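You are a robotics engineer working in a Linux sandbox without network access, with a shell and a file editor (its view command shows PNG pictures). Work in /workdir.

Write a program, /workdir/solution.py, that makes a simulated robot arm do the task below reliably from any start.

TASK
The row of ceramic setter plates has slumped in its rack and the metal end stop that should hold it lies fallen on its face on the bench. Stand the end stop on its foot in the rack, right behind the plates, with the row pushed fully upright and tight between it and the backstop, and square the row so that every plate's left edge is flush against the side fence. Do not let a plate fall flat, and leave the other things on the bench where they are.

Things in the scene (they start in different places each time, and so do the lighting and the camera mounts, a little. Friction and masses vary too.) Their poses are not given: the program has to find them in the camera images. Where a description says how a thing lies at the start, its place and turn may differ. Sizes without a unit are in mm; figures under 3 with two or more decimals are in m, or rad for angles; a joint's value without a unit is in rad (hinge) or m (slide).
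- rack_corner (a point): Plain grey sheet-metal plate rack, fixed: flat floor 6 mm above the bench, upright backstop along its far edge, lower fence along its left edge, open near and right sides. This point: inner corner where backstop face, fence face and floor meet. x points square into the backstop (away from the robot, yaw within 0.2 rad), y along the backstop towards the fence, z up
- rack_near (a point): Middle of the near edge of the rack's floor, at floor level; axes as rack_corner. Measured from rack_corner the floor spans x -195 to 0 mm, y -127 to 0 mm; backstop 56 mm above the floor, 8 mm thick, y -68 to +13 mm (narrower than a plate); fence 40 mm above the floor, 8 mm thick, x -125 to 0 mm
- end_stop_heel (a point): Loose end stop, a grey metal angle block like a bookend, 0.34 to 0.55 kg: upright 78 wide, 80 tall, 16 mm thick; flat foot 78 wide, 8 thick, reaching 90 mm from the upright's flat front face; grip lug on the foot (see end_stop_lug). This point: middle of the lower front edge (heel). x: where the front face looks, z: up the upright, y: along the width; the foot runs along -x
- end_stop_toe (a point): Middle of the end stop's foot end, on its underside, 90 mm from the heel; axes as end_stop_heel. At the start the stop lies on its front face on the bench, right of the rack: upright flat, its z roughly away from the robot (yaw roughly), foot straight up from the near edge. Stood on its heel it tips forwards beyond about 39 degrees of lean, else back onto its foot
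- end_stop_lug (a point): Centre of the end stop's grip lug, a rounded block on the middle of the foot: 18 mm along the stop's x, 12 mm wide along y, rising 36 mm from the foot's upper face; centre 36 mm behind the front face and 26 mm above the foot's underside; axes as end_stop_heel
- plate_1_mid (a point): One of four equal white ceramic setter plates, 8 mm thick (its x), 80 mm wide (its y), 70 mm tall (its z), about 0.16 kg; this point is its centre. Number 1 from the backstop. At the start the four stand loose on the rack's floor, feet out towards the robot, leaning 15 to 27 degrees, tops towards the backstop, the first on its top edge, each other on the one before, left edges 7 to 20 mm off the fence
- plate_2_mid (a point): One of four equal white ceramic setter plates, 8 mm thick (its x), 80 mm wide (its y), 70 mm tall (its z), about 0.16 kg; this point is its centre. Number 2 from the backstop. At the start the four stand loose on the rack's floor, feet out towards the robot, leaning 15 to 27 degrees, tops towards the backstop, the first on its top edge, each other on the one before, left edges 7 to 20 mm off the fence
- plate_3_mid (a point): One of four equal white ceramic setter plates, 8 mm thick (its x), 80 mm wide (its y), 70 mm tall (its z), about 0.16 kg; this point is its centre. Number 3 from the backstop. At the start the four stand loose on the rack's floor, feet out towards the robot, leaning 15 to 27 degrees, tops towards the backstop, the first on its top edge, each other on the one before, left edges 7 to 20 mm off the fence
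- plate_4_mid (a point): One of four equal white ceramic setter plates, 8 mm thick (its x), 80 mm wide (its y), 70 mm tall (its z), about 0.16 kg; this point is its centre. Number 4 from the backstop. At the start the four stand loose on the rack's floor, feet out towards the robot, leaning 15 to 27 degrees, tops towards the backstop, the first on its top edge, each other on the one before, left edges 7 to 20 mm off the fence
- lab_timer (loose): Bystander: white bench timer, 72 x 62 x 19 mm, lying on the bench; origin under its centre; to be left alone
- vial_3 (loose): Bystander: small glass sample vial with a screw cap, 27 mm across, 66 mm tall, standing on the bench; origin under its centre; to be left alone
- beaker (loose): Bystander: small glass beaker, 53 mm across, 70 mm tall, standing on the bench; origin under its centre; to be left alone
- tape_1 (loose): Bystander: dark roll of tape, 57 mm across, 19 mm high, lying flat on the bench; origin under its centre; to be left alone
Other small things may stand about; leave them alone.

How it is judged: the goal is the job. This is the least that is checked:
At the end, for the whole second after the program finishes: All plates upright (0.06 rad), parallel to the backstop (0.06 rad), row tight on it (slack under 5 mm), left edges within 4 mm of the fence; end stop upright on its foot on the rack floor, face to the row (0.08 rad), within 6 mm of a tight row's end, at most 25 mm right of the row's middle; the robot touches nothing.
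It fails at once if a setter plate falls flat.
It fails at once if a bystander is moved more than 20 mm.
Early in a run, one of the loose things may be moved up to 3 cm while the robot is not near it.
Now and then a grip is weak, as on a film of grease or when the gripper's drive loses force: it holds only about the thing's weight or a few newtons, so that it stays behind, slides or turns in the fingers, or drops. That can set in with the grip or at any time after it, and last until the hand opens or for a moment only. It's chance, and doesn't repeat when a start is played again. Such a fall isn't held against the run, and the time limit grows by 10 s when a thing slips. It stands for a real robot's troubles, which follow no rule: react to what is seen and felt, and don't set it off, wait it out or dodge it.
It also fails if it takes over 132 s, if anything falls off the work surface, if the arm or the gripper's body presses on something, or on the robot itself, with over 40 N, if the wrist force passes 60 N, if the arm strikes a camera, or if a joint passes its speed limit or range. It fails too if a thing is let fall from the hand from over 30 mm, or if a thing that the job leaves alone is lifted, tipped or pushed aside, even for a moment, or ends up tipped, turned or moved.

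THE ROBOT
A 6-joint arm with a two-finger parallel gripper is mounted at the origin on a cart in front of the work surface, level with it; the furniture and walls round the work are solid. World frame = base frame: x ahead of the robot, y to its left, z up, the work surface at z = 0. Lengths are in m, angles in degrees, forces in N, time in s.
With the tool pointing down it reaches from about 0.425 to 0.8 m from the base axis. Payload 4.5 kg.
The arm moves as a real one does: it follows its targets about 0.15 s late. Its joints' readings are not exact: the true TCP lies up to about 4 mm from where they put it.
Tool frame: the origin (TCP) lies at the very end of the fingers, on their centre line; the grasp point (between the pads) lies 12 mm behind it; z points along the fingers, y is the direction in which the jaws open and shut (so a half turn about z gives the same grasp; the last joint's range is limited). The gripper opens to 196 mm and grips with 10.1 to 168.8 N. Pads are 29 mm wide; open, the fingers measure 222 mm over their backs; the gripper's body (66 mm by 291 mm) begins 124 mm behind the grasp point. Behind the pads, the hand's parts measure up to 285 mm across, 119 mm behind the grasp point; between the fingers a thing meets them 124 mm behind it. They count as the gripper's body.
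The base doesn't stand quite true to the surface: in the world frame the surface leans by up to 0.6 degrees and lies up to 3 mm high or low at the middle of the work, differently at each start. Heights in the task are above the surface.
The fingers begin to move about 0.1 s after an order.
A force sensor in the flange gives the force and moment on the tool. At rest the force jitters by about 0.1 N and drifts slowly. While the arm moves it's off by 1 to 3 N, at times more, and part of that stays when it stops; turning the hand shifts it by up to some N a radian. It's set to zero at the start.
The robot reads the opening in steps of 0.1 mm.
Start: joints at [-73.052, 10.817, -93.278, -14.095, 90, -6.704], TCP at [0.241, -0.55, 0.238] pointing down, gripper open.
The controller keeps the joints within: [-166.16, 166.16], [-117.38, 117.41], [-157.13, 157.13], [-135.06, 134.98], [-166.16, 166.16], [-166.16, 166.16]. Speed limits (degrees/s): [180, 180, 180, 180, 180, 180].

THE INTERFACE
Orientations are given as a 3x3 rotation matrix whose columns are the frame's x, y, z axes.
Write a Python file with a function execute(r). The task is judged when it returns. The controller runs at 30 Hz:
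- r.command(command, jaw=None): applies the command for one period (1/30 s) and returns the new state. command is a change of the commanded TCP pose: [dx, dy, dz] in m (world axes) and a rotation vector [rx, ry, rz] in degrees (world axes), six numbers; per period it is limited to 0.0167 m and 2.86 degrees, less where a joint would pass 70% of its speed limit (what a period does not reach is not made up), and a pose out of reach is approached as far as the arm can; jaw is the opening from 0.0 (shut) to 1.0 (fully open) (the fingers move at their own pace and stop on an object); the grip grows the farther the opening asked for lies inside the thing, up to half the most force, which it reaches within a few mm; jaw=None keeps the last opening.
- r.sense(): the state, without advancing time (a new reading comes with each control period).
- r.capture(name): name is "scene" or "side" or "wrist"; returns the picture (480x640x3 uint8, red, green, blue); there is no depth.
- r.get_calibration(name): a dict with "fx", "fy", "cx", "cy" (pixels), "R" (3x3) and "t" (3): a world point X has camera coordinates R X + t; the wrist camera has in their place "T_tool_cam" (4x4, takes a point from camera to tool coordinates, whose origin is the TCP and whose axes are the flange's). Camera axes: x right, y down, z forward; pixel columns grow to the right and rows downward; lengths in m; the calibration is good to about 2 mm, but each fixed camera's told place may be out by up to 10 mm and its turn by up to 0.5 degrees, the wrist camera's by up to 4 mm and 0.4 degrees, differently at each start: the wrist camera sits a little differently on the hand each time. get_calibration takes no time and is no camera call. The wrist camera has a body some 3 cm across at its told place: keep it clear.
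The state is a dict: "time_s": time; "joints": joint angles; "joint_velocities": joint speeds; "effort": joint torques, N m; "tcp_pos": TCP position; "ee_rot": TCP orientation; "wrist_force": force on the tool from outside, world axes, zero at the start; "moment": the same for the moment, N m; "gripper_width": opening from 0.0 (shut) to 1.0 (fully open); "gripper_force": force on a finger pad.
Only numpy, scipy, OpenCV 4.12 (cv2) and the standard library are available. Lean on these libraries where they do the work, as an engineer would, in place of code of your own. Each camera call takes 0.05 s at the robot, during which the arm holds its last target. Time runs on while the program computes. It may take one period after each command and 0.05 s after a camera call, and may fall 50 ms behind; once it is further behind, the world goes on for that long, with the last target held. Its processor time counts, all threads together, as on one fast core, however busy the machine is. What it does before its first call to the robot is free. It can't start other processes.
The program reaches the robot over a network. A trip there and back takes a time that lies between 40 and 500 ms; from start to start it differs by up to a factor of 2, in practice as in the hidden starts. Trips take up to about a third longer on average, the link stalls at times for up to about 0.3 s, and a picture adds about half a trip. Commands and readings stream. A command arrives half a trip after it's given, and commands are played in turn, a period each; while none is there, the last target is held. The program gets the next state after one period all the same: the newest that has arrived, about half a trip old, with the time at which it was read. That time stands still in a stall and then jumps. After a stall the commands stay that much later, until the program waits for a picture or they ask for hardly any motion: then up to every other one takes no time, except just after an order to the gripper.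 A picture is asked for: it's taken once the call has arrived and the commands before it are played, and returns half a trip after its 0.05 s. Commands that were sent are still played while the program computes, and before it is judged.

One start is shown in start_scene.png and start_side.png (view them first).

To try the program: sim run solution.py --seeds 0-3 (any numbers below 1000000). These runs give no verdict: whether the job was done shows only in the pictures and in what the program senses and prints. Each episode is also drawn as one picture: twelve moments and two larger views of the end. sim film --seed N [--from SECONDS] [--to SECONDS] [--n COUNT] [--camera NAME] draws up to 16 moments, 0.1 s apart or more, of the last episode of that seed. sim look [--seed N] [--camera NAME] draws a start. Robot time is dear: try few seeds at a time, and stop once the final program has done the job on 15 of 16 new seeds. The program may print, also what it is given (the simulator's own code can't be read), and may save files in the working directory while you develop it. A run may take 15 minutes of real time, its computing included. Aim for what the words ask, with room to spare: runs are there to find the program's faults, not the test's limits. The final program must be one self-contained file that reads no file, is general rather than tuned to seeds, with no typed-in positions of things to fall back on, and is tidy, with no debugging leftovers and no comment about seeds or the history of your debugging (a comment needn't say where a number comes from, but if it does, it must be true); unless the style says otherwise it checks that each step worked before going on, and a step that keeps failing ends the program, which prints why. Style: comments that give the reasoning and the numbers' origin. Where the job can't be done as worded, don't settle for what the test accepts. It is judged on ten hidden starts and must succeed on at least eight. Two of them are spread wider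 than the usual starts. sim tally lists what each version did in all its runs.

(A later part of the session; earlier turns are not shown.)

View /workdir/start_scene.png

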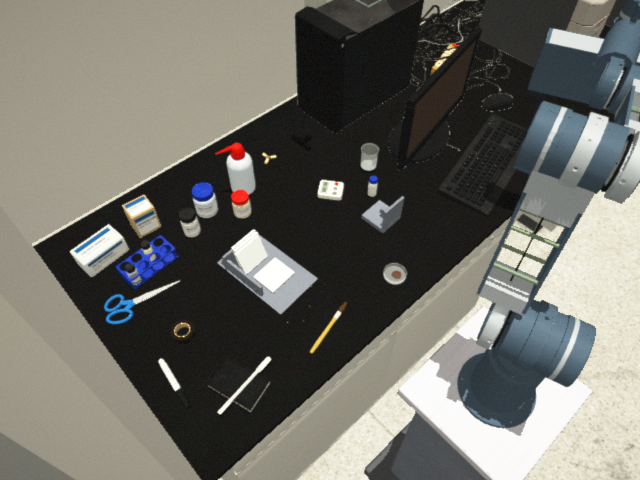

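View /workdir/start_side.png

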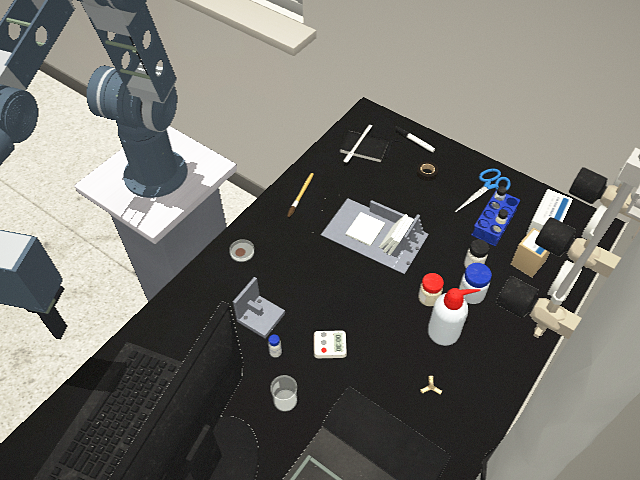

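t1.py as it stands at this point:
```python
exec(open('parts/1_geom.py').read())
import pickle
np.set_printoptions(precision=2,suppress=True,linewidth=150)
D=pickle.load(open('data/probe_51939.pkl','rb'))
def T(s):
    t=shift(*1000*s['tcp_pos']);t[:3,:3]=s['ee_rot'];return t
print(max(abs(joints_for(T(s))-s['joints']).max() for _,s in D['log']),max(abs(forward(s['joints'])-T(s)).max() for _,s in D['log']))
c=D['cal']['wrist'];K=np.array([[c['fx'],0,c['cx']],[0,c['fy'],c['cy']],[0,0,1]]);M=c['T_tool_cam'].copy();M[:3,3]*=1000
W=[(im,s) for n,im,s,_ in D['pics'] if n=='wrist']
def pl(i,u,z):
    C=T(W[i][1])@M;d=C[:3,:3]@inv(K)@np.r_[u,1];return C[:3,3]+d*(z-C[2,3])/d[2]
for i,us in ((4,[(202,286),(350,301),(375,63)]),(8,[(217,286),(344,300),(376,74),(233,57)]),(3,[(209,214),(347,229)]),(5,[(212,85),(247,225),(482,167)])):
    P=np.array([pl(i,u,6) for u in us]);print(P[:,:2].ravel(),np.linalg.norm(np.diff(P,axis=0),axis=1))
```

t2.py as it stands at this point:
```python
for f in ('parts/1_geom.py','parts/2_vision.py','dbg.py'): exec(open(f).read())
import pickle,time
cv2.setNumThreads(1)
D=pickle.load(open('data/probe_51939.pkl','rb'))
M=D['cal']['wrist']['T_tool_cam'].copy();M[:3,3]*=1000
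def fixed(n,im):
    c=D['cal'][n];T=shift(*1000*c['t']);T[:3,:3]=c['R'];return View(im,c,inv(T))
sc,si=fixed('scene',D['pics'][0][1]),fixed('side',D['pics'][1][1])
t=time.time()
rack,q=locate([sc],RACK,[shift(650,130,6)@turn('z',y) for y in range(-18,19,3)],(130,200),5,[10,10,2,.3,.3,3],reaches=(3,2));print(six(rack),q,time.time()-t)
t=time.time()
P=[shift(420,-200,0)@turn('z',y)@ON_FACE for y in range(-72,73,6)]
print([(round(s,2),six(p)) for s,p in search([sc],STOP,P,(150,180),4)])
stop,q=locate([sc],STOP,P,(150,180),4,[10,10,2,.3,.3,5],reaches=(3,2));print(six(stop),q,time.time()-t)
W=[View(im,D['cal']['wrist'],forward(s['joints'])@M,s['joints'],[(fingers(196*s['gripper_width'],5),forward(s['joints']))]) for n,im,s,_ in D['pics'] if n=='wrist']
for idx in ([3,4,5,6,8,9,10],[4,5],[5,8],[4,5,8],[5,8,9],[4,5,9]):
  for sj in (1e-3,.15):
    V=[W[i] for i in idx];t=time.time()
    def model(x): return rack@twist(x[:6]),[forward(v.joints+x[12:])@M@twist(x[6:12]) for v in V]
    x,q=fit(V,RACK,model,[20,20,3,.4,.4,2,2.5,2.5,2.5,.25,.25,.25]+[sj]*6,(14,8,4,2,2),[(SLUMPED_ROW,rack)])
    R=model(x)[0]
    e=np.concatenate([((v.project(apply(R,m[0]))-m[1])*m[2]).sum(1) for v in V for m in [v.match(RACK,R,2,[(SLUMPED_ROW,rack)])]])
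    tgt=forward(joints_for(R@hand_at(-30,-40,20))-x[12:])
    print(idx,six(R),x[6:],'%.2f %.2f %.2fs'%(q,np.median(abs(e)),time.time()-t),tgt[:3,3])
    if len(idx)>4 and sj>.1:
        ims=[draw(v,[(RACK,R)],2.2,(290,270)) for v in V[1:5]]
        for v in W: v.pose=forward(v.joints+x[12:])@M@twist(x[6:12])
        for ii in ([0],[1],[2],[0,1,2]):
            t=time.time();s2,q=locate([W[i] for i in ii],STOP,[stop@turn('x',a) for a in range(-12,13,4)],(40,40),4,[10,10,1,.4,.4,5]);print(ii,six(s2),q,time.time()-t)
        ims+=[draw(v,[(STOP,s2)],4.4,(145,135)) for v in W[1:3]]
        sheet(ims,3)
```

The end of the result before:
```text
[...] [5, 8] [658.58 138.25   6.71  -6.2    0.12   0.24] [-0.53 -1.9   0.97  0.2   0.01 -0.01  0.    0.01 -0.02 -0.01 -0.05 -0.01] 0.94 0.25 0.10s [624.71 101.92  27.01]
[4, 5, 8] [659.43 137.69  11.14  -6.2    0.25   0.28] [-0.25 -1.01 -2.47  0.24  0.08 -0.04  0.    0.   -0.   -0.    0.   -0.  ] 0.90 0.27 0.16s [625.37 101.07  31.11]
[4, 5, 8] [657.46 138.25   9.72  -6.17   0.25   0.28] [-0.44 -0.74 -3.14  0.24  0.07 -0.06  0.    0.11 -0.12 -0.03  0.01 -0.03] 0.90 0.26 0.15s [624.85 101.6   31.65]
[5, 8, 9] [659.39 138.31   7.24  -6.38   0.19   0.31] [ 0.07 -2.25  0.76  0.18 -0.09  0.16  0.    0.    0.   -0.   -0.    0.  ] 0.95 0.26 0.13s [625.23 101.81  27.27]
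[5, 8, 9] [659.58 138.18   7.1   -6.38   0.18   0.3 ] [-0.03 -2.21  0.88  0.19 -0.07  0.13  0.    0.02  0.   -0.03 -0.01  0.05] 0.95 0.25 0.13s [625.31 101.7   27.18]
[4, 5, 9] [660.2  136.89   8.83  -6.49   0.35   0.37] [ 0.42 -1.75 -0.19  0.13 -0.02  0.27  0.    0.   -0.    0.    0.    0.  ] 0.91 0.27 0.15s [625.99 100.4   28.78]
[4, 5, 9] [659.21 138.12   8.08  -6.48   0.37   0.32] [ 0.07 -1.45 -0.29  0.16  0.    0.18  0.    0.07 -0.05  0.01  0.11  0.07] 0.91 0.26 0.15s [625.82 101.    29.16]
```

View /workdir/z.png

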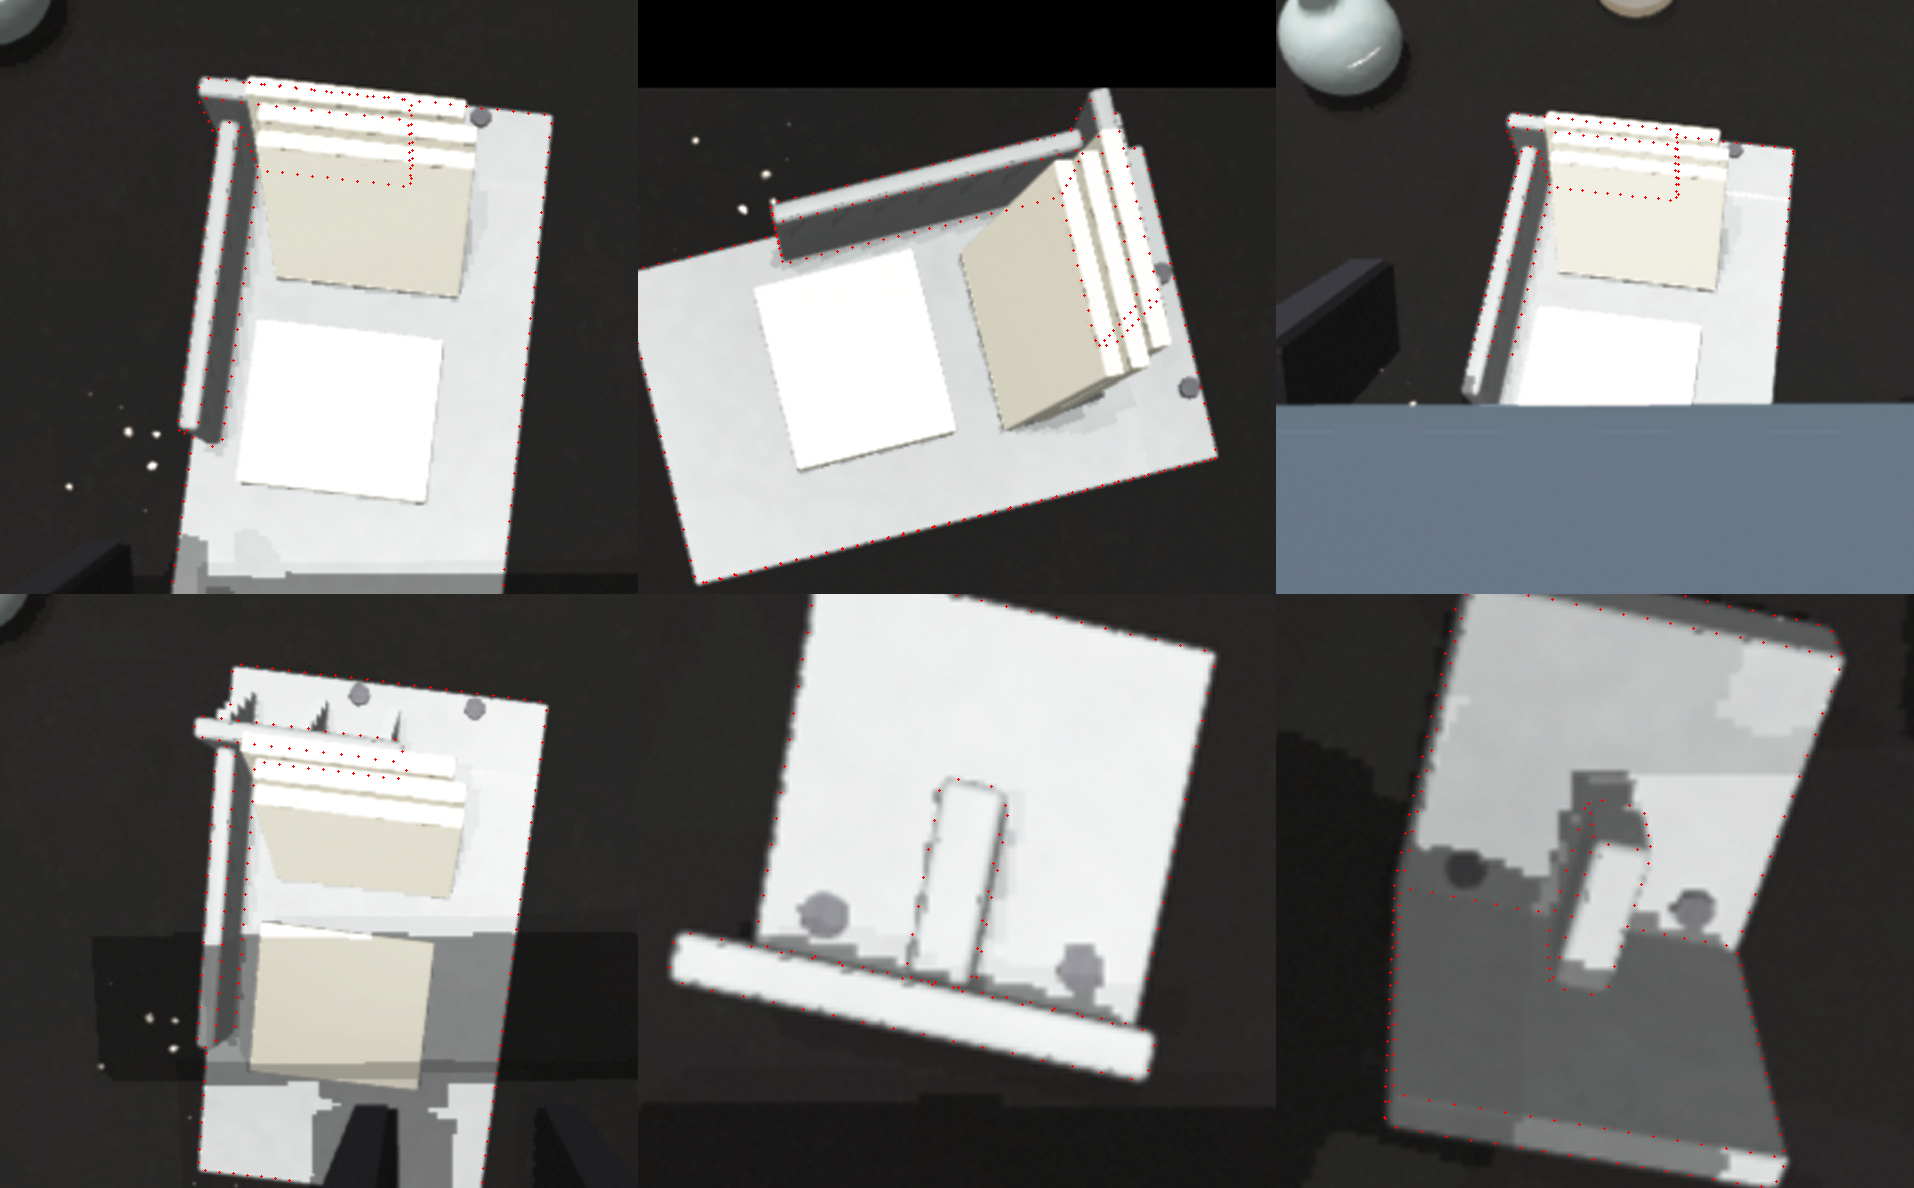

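```bash
cd /workdir; cat > t3.py <<'E'
for f in ('parts/1_geom.py','parts/2_vision.py','dbg.py'): exec(open(f).read())
import pickle,time
D=pickle.load(open('data/probe_51939.pkl','rb'))
def fixed(n,im):
    c=D['cal'][n];T=shift(*1000*c['t']);T[:3,:3]=c['R'];return View(im,c,inv(T))
sc,si=fixed('scene',D['pics'][0][1]),fixed('side',D['pics'][1][1])
rack=shift(659.5,137.7,7.5)@turn('z',-6.4)
for v in sc,si:
    p0=v.pose.copy();x,q=fit([v],RACK,lambda x:(rack,[shift(*x)@p0]),[8,8,8],(9,5,3,2,2),[(SLUMPED_ROW,rack)]);print(x,q)
sift=cv2.SIFT_create();ref=D['pics'][0][1];k0,d0=sift.detectAndCompute(ref,None)
out=[];acc=[]
for s in range(72):
    im=cv2.imread(f'looks/scene_{s}.png')[...,::-1].copy();k,d=sift.detectAndCompute(im,None)
    m=[a for a,b in cv2.BFMatcher().knnMatch(d,d0,k=2) if a.distance<.75*b.distance and k[a.queryIdx].pt[0]<430 and k[a.queryIdx].pt[1]>140]
    H,_=cv2.findHomography(np.float32([k[a.queryIdx].pt for a in m]),np.float32([k0[a.trainIdx].pt for a in m]),cv2.RANSAC,1.5)
    w=cv2.warpPerspective(im,H,(640,480),flags=cv2.INTER_CUBIC);acc.append(w);v=View(w,D['cal']['scene'],sc.pose)
    r,q=locate([v],RACK,[shift(650,130,6)@turn('z',y) for y in range(-18,19,3)],(130,200),5,[10,10,2,.3,.3,3],reaches=(3,2))
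    P=[shift(420,-200,0)@turn('z',y)@ON_FACE for y in range(-72,73,6)]
    st,q2=locate([v],STOP,P,(150,180),4,[10,10,2,.3,.3,5],reaches=(3,2));print(s,six(r)[[0,1,3]],round(q,2),six(st)[[0,1,3]],round(q2,2));out.append((r,st,w))
pickle.dump((out,sc.pose,D['cal']['scene']),open('data/starts.pkl','wb'))
g=lambda im:(255*(im/255)**.5).astype(np.uint8)
a=g(np.mean(acc,0))[0:240,340:580];b=g(sc.picture)[0:240,340:580];c=g(si.picture)[240:480,60:300]
cv2.imwrite('z.png',cv2.resize(np.hstack([a,b,c]),None,fx=2.5,fy=2.5,interpolation=cv2.INTER_CUBIC)[...,::-1])
pickle.dump((sc.pose,si.pose),open('data/fixed7.pkl','wb'))
E
OMP_NUM_THREADS=1 python3 t3.py | paste - -
```

View /workdir/z.png

```text
[ 6.14 -2.59 10.26] 0.9416666666666667	[ 8.11 -7.54  4.33] 0.9366515837104072
0 [664.13  94.19 -11.41] 0.88 [ 353.38 -228.55  -11.25] 0.89	1 [688.04 173.25  10.28] 0.85 [ 511.83 -224.81   48.9 ] 0.95
2 [681.02 173.54  -9.89] 0.91 [ 438.68 -288.98   -8.48] 0.96	3 [645.63 110.49   1.63] 0.87 [ 458.82 -267.24    4.4 ] 0.86
4 [706.46 125.27  -9.49] 0.88 [ 439.8  -146.47  -38.28] 0.96	5 [668.54 280.17  -5.27] 0.91 [ 420.88 -154.41  -23.27] 0.85
6 [628.57  81.15  -3.33] 0.91 [ 351.89 -283.35    5.51] 0.89	7 [660.59 137.1   -6.49] 0.91 [ 402.05 -161.37  -14.23] 0.81
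8 [658.41 235.81   6.3 ] 0.91 [ 438.69 -271.95  -28.53] 0.85	9 [600.45 227.8    6.29] 0.92 [ 445.44 -233.76   29.33] 0.96
10 [708.96  95.52  -8.05] 0.8 [ 399.43 -172.52   12.07] 0.86	11 [670.63 255.79 -10.95] 0.93 [ 510.18 -161.89  -12.89] 0.85
12 [626.09 179.87  -7.34] 0.89 [ 530.47 -223.87   24.16] 0.9	13 [706.8  124.22  -5.49] 0.86 [ 492.06 -172.68   13.07] 0.85
14 [714.89  42.63   8.6 ] 0.78 [ 532.73 -207.44    1.63] 0.93	15 [700.17 186.99 -10.35] 0.92 [ 569.   -159.74   53.41] 0.94
16 [710.62  68.97  -4.04] 0.91 [ 409.95 -192.81   11.53] 0.85	17 [621.33 201.84  -3.16] 0.91 [ 456.03 -243.      9.66] 0.88
18 [619.52  84.55  -9.74] 0.84 [ 390.07 -262.23  -46.59] 0.89	19 [697.49 127.73 -10.48] 0.9 [ 409.5  -268.61   -3.65] 0.91
20 [693.84  83.27   0.4 ] 0.74 [ 356.86 -250.64  -23.48] 0.73	21 [666.   275.97  -9.72] 0.92 [ 533.31 -223.35  -18.87] 0.88
22 [638.86 157.97   3.  ] 0.91 [ 399.15 -234.5    19.51] 0.89	23 [689.16 139.14  -9.57] 0.76 [ 359.04 -220.68  -58.66] 0.79
24 [646.46  45.78   0.15] 0.89 [ 516.14 -179.5     7.84] 0.84	25 [699.59  49.47  -3.17] 0.93 [ 404.99 -167.08   -7.13] 0.94
26 [643.4   37.39   4.38] 0.88 [ 479.92 -203.66   31.55] 0.88	27 [627.85  41.18  -4.39] 0.87 [ 364.4  -212.99   10.68] 0.9
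28 [674.11 221.42 -11.01] 0.94 [ 513.35 -160.87   19.92] 0.89	29 [627.57 156.21  -5.62] 0.92 [ 402.19 -132.06  -26.35] 0.88
30 [662.46 132.44   1.84] 0.85 [ 363.83 -244.62   25.53] 0.91	31 [651.53  63.15  -0.62] 0.91 [ 367.45 -260.85   10.3 ] 0.89
32 [709.09 110.5   -4.38] 0.87 [ 461.59 -112.88    7.85] 0.83	33 [669.99  96.5   -5.62] 0.89 [ 421.83 -199.99    1.21] 0.91
34 [647.47 175.95   3.  ] 0.9 [ 433.29 -156.52   10.95] 0.87	35 [634.08 233.4   10.08] 0.93 [ 491.43 -247.2   -26.62] 0.91
36 [637.91 115.32  -2.77] 0.92 [ 498.46 -162.59   24.01] 0.89	37 [673.27 257.28   4.41] 0.93 [ 473.2  -171.76   46.01] 0.95
38 [678.41  67.38   2.37] 0.76 [ 351.7  -204.22  -35.91] 0.78	39 [605.38 281.03  -5.16] 0.91 [ 425.49 -200.2   -12.92] 0.89
40 [639.24 166.28 -10.21] 0.89 [ 421.82 -230.77   28.65] 0.92	41 [660.55 285.13   7.27] 0.92 [ 522.79 -237.88    4.31] 0.84
42 [614.78  60.96   4.1 ] 0.91 [ 447.88 -278.96   15.97] 0.88	43 [660.44  65.34   7.26] 0.88 [ 445.77 -197.57   39.98] 0.89
44 [624.   172.71  10.4 ] 0.91 [ 387.87 -165.28    0.56] 0.87	45 [659.67 205.47   6.47] 0.95 [ 455.09 -183.58    2.97] 0.93
46 [642.36  81.8    2.51] 0.87 [ 426.48 -207.81  -32.9 ] 0.89	47 [666.31 213.87  -9.78] 0.92 [ 390.97 -274.4    -7.95] 0.8
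48 [655.36  68.45   4.47] 0.9 [ 349.63 -256.19   12.45] 0.88	49 [602.71 267.01   2.15] 0.88 [ 386.96 -170.13  -23.72] 0.88
50 [704.33 180.27  10.87] 0.92 [ 434.28 -151.19  -31.1 ] 0.95	51 [673.57 242.03  -6.32] 0.91 [ 479.94 -132.34  -16.94] 0.86
52 [626.89 220.96 -11.33] 0.83 [ 400.18 -169.09   39.86] 0.91	53 [645.54 308.82   9.81] 0.93 [ 500.39 -158.73   14.82] 0.9
54 [695.86 183.79   1.45] 0.91 [ 510.42 -139.    -29.36] 0.95	55 [683.96 265.7   -6.57] 0.93 [ 370.13 -223.83  -28.48] 0.89
56 [698.27  87.27   5.53] 0.87 [ 414.5  -185.04   -1.62] 0.87	57 [618.67 256.59  -3.78] 0.86 [ 340.01 -255.1    -7.19] 0.92
58 [682.66 179.3   -6.79] 0.88 [ 461.84 -227.86  -41.55] 0.92	59 [654.56 146.19  -3.3 ] 0.89 [ 370.99 -247.26   26.23] 0.94
60 [655.5  154.49  10.12] 0.89 [ 356.68 -240.26   -2.6 ] 0.76	61 [700.46 145.69   4.38] 0.9 [ 539.79 -168.74   -4.25] 0.82
62 [694.38 155.11  -5.11] 0.9 [ 403.4  -232.54  -48.21] 0.9	63 [694.23 212.71  -0.63] 0.91 [ 561.53 -101.03   -6.5 ] 0.83
64 [661.92 266.14  -4.01] 0.92 [ 366.83 -229.28  -34.68] 0.91	65 [662.23 247.22  -6.47] 0.89 [ 502.37 -294.51  -18.08] 0.91
66 [643.3   70.09   2.48] 0.89 [ 414.92 -267.78  -10.75] 0.81	67 [686.58  70.64  -5.08] 0.93 [ 480.36 -191.46   11.61] 0.91
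68 [635.34 205.01   2.96] 0.87 [ 386.11 -188.89  -26.3 ] 0.88	69 [695.9   69.46   5.1 ] 0.87 [ 423.94 -155.84   12.12] 0.86
70 [602.44 241.43  10.18] 0.9 [ 411.83 -175.87    7.44] 0.97	71 [700.02  90.74   3.48] 0.88 [ 414.75 -235.2     6.99] 0.88
```

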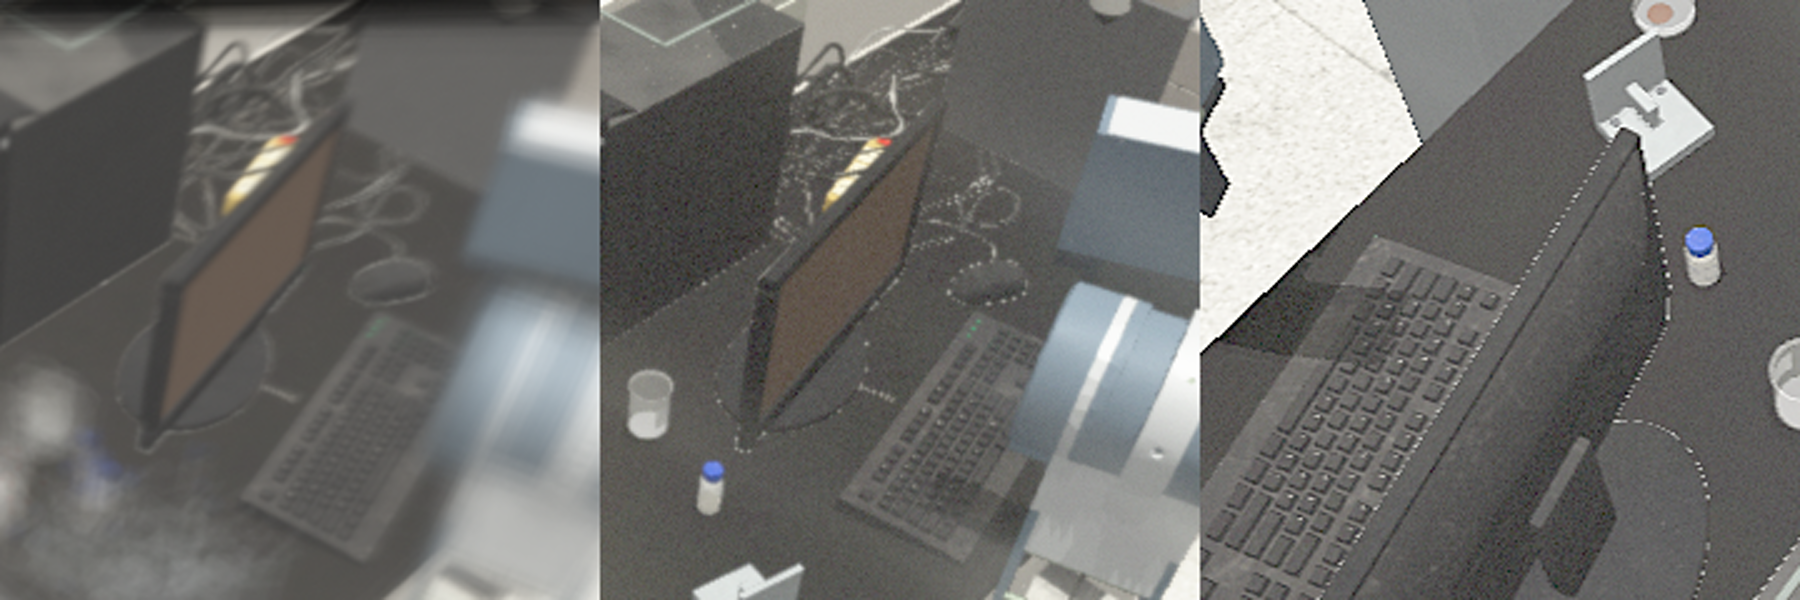

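```bash
cd /workdir; cat > t4.py <<'E'
for f in ('parts/1_geom.py','parts/2_vision.py','dbg.py'): exec(open(f).read())
import pickle,time
D=pickle.load(open('data/probe_51939.pkl','rb'));a,b=pickle.load(open('data/fixed7.pkl','rb'))
sc,si=View(D['pics'][0][1],D['cal']['scene'],a),View(D['pics'][1][1],D['cal']['side'],b)
def tri(u,v):
    X=cv2.triangulatePoints(sc.lens@inv(a)[:3],si.lens@inv(b)[:3],np.array(u,float)-.3,np.array(v,float)-.3)[:,0];X=X[:3]/X[3];return X,sc.project(X)-u
def pl(v,u,z):
    C=v.pose;d=C[:3,:3]@inv(v.lens)@np.r_[u,1];return C[:3,3]+d*(z-C[2,3])/d[2]
print(tri((411.2,113.2),(228,292)),tri((404,110.4),(236,294)),tri((395.2,178.8),(247.2,367.2)))
print(pl(sc,(478,42.4),298),pl(si,(100,478),298),pl(sc,(400.8,180),45))
print(pl(sc,(435.2,198),15),pl(sc,(484.8,224),5),pl(si,(130,334.8),10))
MON=Shape((0,25,-420,0,40,300),spacing=15);MP=shift(560,-305,0)@turn('z',10)
KB=Shape((-165,0,-450,0,0,25),spacing=15);KP=shift(470,-355,0)@turn('z',12)
BODY=Shape((-33,33,-146,146,-245,-136),(-36,36,-36,36,-375,-245),(62,92,-28,2,-260,-230),spacing=8)
g=lambda im:(255*(im/255)**.55).astype(np.uint8)
M=D['cal']['wrist']['T_tool_cam'].copy();M[:3,3]*=1000;M=M@twist([.9,-.3,-.2,.38,-.11,.2])
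ims=[]
for i,(n,im,s,_) in enumerate(D['pics']):
    T=forward(s['joints']);v=View(g(im),D['cal'][n],dict(scene=a,side=b,wrist=T@M)[n])
    if i in(0,1,17): ims.append(draw(v,[(MON,MP),(KB,KP)],2,(320,300),centre=(560,-300,100) if i<2 else (520,-200,0)))
    if i in(10,13,16): ims.append(draw(v,[(BODY,T),(fingers(196*s['gripper_width']),T)],2.5,(256,240)))
sheet(ims,3)
E
python3 t4.py
```

View /workdir/z.png

```text
(array([ 567.1 , -316.59,  299.63]), array([-1.61, -0.32])) (array([ 583.73, -311.18,  301.88]), array([-0.63, -0.31])) (array([ 590.72, -323.75,   38.46]), array([-1.1 , -0.33]))
[ 644.   -706.82  298.  ] [ 634.04 -668.24  298.  ] [ 569.13 -328.21   45.  ]
[ 468.2  -370.88   15.  ] [ 313.21 -403.85    5.  ] [ 324.87 -408.86   10.  ]
```

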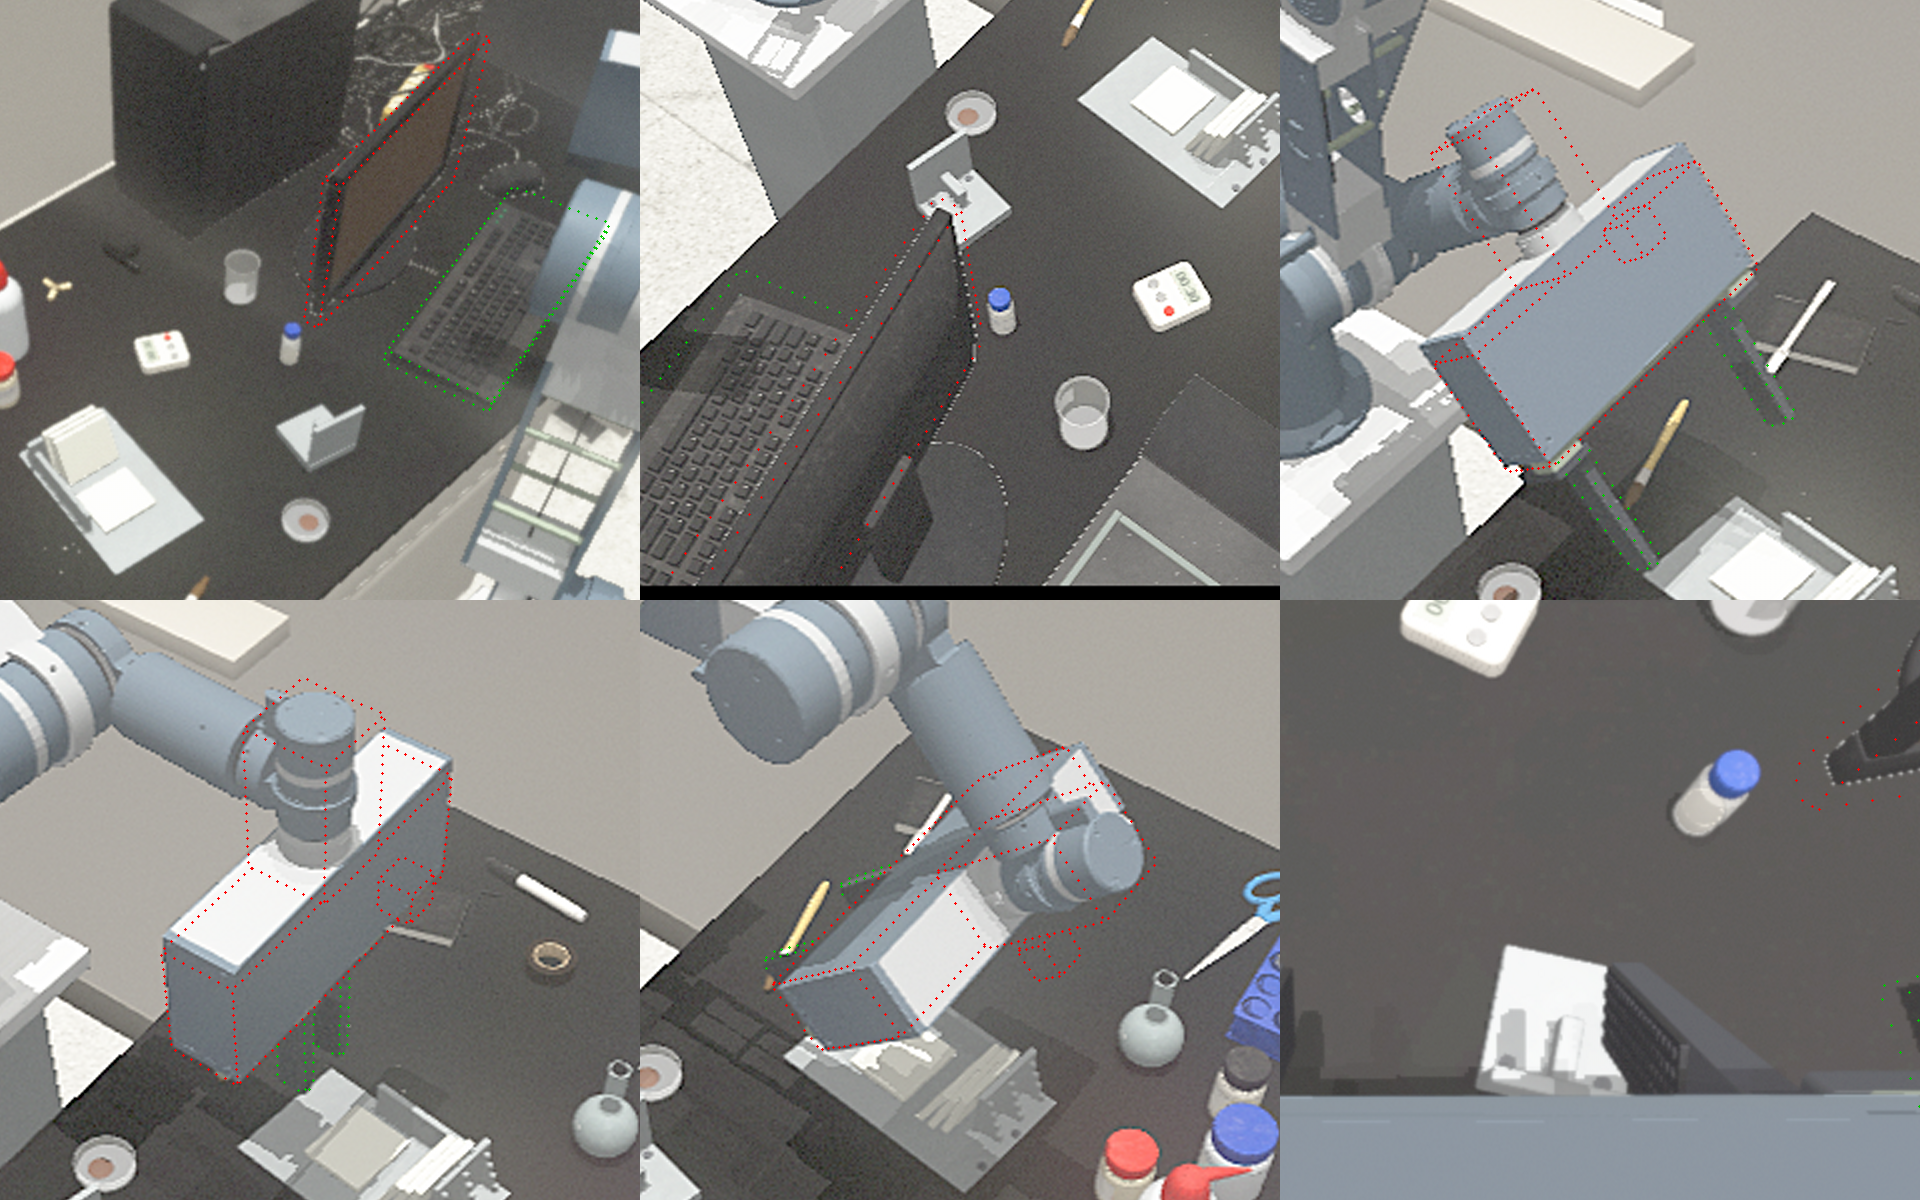

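```bash
cd /workdir; cat > parts/3_arm.py <<'E'
# ---------------------------------------------------------------------------
# Driving the arm over a slow link
# ---------------------------------------------------------------------------

RATE = 30
STROKE = 196.0


def subdivide(poses, length, angle):
    fine = [poses[0]]
    for a, b in zip(poses, poses[1:]):
        far, wide = distance(a, b)
        count = int(max(far / length, wide / angle)) + 1
        fine += [blend(a, b, (i + 1) / count) for i in range(count)]
    return fine


class Arm:
    """Keeps the commanded pose, and hides the interface's metres and delays."""

    def __init__(self, robot):
        self.robot, self.state = robot, robot.sense()
        self.pose = self.sensed()
        self.opening = STROKE

    def sensed(self):
        return forward(self.state["joints"])

    def width(self):
        return STROKE * self.state["gripper_width"]

    def step(self, pose):
        move, spin = difference(self.pose, pose)
        self.state = self.robot.command(np.r_[move / 1000, spin], self.opening / STROKE)
        self.pose = pose

    def wait(self, seconds):
        """Holds still and returns the wrist force felt meanwhile."""
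        forces = []
        for _ in range(round(seconds * RATE)):
            self.step(self.pose)
            forces.append(self.state["wrist_force"])
        return np.median(forces, axis=0)

    def follow(self, poses, speed=300.0, spin=80.0):
        """Runs through the poses in one smooth motion."""
        poses = subdivide([self.pose, *poses], 15, 4)
        joints = np.array([joints_for(pose) for pose in poses])
        if not (abs(joints) < JOINT_RANGE).all():
            raise Failure("a move would leave the arm's reach")
        # The controller drops motion beyond 126 degrees/s, which would put the
        # commanded pose out of step with ours: stay under 90.
        times = [max(*np.divide(distance(a, b), (speed, spin)), abs(change).max() / 90, 1e-6)
                 for a, b, change in zip(poses, poses[1:], np.diff(joints, axis=0))]
        clock = np.r_[0, np.cumsum(times)]
        pace = np.convolve(np.ones(int(clock[-1] * RATE) + 1), np.hanning(13)[1:-1])
        for place in np.interp(np.cumsum(pace) / pace.sum() * clock[-1], clock, np.arange(len(poses))):
            i = min(int(place), len(poses) - 2)
            self.step(blend(poses[i], poses[i + 1], place - i))

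    def move_by(self, offset, speed=300.0):
        self.follow([shift(*offset) @ self.pose], speed)

    def settle(self):
        """Waits until the readings, which come late, show the arm at rest on its target."""
        for _ in range(round(1.2 * RATE)):
            far, wide = distance(self.sensed(), self.pose)
            if far < 0.6 and wide < 0.2 and abs(np.array(self.state["joint_velocities"])).max() < 0.6:
                break
            self.step(self.pose)

    def set_jaws(self, opening):
        """Waits until the fingers are at the opening or hold something."""
        closing, self.opening = opening < self.opening, opening
        for _ in range(2 * RATE):
            self.step(self.pose)
            if abs(self.width() - opening) < 1.5 or (closing and self.state["gripper_force"] > 30):
                break


E
cat parts/1_geom.py parts/2_vision.py parts/3_arm.py - > probe.py <<'E'
import pickle
def execute(r):
    a=Arm(r);L=[];st=a.step
    def step(p): st(p);L.append((a.pose,a.state))
    a.step=step
    c=r.get_calibration('scene');T=shift(*1000*c['t']);T[:3,:3]=c['R'];sc=View(r.capture('scene'),c,inv(T))
    rack,q=locate([sc],RACK,[shift(650,150,6)@turn('z',y) for y in range(-18,19,3)],(130,230),5,[10,10,2,.3,.3,3],reaches=(3,2))
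    c=r.get_calibration('wrist');M=c['T_tool_cam'].copy();M[:3,3]*=1000;V=[];pics=[]
    def look():
        a.wait(.25);im=r.capture('wrist');a.state=s=r.sense();print(s['time_s'],np.round(s['joints']),np.round(distance(a.pose,a.sensed()),2),np.round(s['joint_velocities'],2));pics.append((im,s))
        return View(im,c,a.sensed()@M,s['joints'],[(fingers(a.width(),5),a.sensed())])
    a.follow([hand_at(380,-220,220,-20),rack@hand_at(-170,-55,130,0,15)]);V.append(look())
    a.follow([rack@hand_at(-80,-120,110,70,10)]);V.append(look())
    a.follow([rack@hand_at(-125,-55,110,0,-10)]);V.append(look())
    def model(x): return rack@twist(x[:6]),[forward(v.joints)@M@twist(x[6:12]) for v in V]
    x,q=fit(V,RACK,model,[20,20,3,.4,.4,2,2.5,2.5,2.5,.25,.25,.25],(20,12,7,4,2,2),[(SLUMPED_ROW,rack)]);rack=model(x)[0];print(x,q)
    def touch(d,dist,v):
        a.settle();f0=a.wait(.2);d=rack[:3,:3]@d;p0=a.pose;n=len(L)
        for i in range(int(dist/v*30)):
            a.step(shift(*d*v/30)@a.pose)
            if (f0-a.state['wrist_force'])@d>6: break
        a.wait(1.2)
        for p,s in L[-75::4]: print('  ',s['time_s'],round((p-p0)[:3,3]@d,2),round((1000*s['tcp_pos']-p0[:3,3])@d,2),round((f0-s['wrist_force'])@d,1))
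        print('noise',np.abs([(f0-s['wrist_force'])@d for p,s in L[n:-70]]).max(initial=0))
        a.follow([p0])
    a.opening=0;a.wait(.5);a.follow([rack@hand_at(-160,-60,6)],150);touch([0,0,-1],12,2)
    a.follow([rack@hand_at(-105,-19,20)],100);touch([0,1,0],12,2)
    a.follow([rack@hand_at(-150,-19,20),rack@hand_at(-146,4,20)],100);touch([1,0,0],12,2)
    pickle.dump((pics,rack,x,L),open('data/touch.pkl','wb'))
E
sim run probe.py --seeds 15
```

```text
seed 15: ran (32.77 s, 0.29 s of it while the program computed)
  peaks (forces smoothed over 0.04 s; joint_speed as a share of its limit): {'wrist_N': 37.27, 'joint_speed': 0.49}
  printed:
    4.175 [  14.    8. -134.  -66.   84.   24.] [0.52 0.04] [ 0.13  0.25  0.05 -0.08 -0.02  0.06]
    6.2417 [  -3.   17. -117.  -48.   99.  -62.] [0.21 0.03] [-0.12  0.04  0.12  0.18  0.06 -0.16]
    8.2917 [  7.  20. -99. -20.  93.  18.] [0.63 0.1 ] [-0.01  0.2   0.18  0.35  0.2   0.87]
    [ 9.76462066  0.17733837  2.75816139 -0.11765801  0.36869642  0.02548135
      0.39001282 -1.97618957 -0.4994748   0.1553301   0.56113216  0.02496451] 0.9329004329004329
       14.1417 6.4 5.24 -0.3
       14.3 6.67 5.56 -0.3
       14.425 6.93 5.81 -0.1
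       14.55 7.2 6.06 0.2
       14.675 7.47 6.31 0.1
       14.8 7.73 6.56 0.2
       14.9083 8.0 6.77 -0.1
       15.0667 8.27 7.09 -0.1
       15.175 8.53 7.31 -0.0
       15.35 8.8 7.64 1.4
       15.5167 8.93 7.72 11.1
       15.65 8.93 7.75 17.8
       15.7833 8.93 7.78 25.3
       15.9167 8.93 7.8 29.5
       16.05 8.93 7.8 29.7
       16.1833 8.93 7.8 29.6
       16.2833 8.93 7.8 29.5
       16.425 8.93 7.8 29.7
       16.575 8.93 7.8 29.3
    noise 0.7099163326162241
       21.5417 5.47 4.58 0.1
       21.6667 5.73 4.81 0.7
       21.7917 6.0 5.08 0.3
       21.9417 6.27 5.38 0.2
       22.075 6.53 5.54 0.3
       22.1917 6.8 5.78 0.8
       22.35 7.07 6.18 0.4
       22.425 7.33 6.28 2.0
       22.5333 7.6 6.3 3.1
       22.725 7.87 6.31 5.3
       22.8667 8.0 6.31 7.3
       23.0 8.0 6.31 7.9
       23.125 8.0 6.3 9.0
       23.2667 8.0 6.3 10.0
       23.3667 8.0 6.3 9.7
       23.5417 8.0 6.3 9.9
       23.5667 8.0 6.3 9.7
       23.7667 8.0 6.3 9.9
       23.9333 8.0 6.3 9.9
    noise 0.7882975138360996
       28.3833 4.6 3.81 -0.3
       28.4833 4.87 4.06 -0.3
       28.6417 5.13 4.39 0.5
       28.7667 5.4 4.66 0.5
       28.875 5.67 4.88 0.3
       28.9583 5.93 5.05 -0.0
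       29.175 6.2 5.44 0.2
       29.2917 6.47 5.68 0.3
       29.45 6.73 5.85 2.6
       29.5 7.0 5.88 4.7
       29.6917 7.13 5.96 10.0
       29.8083 7.13 5.99 13.1
       29.9583 7.13 6.02 16.9
       30.0667 7.13 6.03 18.1
       30.25 7.13 6.03 18.3
       30.325 7.13 6.03 18.3
       30.4833 7.13 6.03 18.1
       30.5583 7.13 6.03 18.2
       30.7667 7.13 6.03 18.1
    noise 0.6715518365321534
seed 15 drawn, picture: /workdir/pics/film_4_15.png
1 run
```

```bash
cd /workdir; cat > t5.py <<'E'
for f in ('parts/1_geom.py','parts/2_vision.py','dbg.py'): exec(open(f).read())
import pickle,time
out,pose,c=pickle.load(open('data/starts.pkl','rb'))
ims=[]
for s in (7,15,26,32,43,49,59,0,1,2,3,4,5,6,8,9,10,11,12,13,14,17,21,35,41,53):
    r,st,w=out[s];v=View(w,c,pose)
    p,q=locate([v],PLATE,[r@shift(-150,-55,8)@turn('z',y)@ON_FACE for y in range(-12,13,4)],(30,20),2,[5,5,.3,.1,.1,3],[(RACK,r)],(2,2))
    l,q2=locate([v],PLATE,[r@shift(-65,-55,8*np.sin(np.radians(y)))@turn('y',y) for y in range(14,40,3)],(24,12),2,[5,5,.3,.1,3,1],[(RACK,r)],(2,2))
    print(s,six(inv(r)@p)[[0,1,3]],round(q,2),six(inv(r)@l)[[0,1,3,5]],round(q2,2))
    if len(ims)<8: ims.append(draw(v,[(PLATE,p),(PLATE,l)],5,(96,96)))
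pics,rack,x,L=pickle.load(open('data/touch.pkl','rb'))
ims+=[cv2.resize(im[:320,160:480,::-1],(480,480)) for im,_ in pics]
sheet(ims,4)
E
python3 t5.py
```

View /workdir/z.png

```text
7 [-140.74  -50.36    0.34] 0.97 [-47.97 -55.26  -0.01  19.19] 0.97
15 [-140.48  -58.68    1.07] 0.99 [-48.9  -48.12  -0.08  20.14] 1.0
26 [-138.55  -49.77   -0.14] 0.99 [-49.13 -56.38  -0.19  27.37] 0.84
32 [-141.03  -58.88    0.27] 0.99 [-47.07 -48.25   0.09  18.26] 0.91
43 [-139.99  -48.34    0.36] 1.0 [-47.46 -58.34   0.06  24.56] 0.92
49 [-138.42  -59.59    0.07] 1.0 [-46.81 -52.38  -0.15  20.19] 0.99
59 [-141.09  -59.12   -0.18] 0.99 [-35.27 -61.82   0.    35.16] 0.76
0 [-127.24  -25.72    1.61] 0.49 [-62.2  -53.86  -0.27  22.26] 0.97
1 [-133.71  -44.73   -1.14] 0.26 [-61.44 -55.06  -0.35  23.14] 0.97
2 [-124.5   -25.87    1.16] 0.56 [-63.38 -52.14  -0.18  38.9 ] 0.81
3 [-136.17  -77.35   -9.48] 0.26 [-61.63 -52.51  -0.04  24.83] 0.97
4 [-133.71  -30.27   -1.41] 0.49 [-61.82 -49.25   0.07  27.11] 0.99
5 [-133.32  -37.21   -6.99] 0.29 [-62.14 -54.91  -0.2   23.11] 0.99
6 [-118.6   -32.45    3.05] 0.4 [-62.6  -57.37  -0.11  21.66] 0.98
8 [-135.69  -43.25   -0.29] 0.26 [-63.1  -52.42  -0.12  24.45] 0.97
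9 [-134.03  -39.05   -3.49] 0.3 [-62.32 -51.13  -0.05  22.67] 0.95
10 [-136.2   -40.69   -2.99] 0.28 [-63.14 -50.86  -0.23  22.7 ] 0.73
11 [-137.89  -68.57   -0.34] 0.51 [-64.22 -54.02  -0.36  24.25] 0.92
12 [-125.32  -29.99  -13.02] 0.23 [-60.28 -48.59   0.2   25.78] 0.96
13 [-134.12  -42.13   -1.12] 0.35 [-61.15 -59.78  -0.19  22.56] 0.96
14 [-135.97  -80.96   -1.23] 0.3 [-62.73 -52.6   -0.25  25.28] 0.69
17 [-134.82  -33.54    2.53] 0.46 [-62.37 -52.89   0.02  24.19] 0.99
21 [-124.58  -26.27    1.34] 0.46 [-61.32 -58.14   0.    21.62] 1.0
35 [-133.95  -45.91   -2.18] 0.3 [-62.07 -55.48  -0.13  30.94] 0.94
41 [-133.09  -38.42   -4.4 ] 0.31 [-62.08 -59.88  -0.1   23.58] 0.98
53 [-134.51  -35.62   -2.88] 0.31 [-63.04 -52.87  -0.42  30.2 ] 0.99
```

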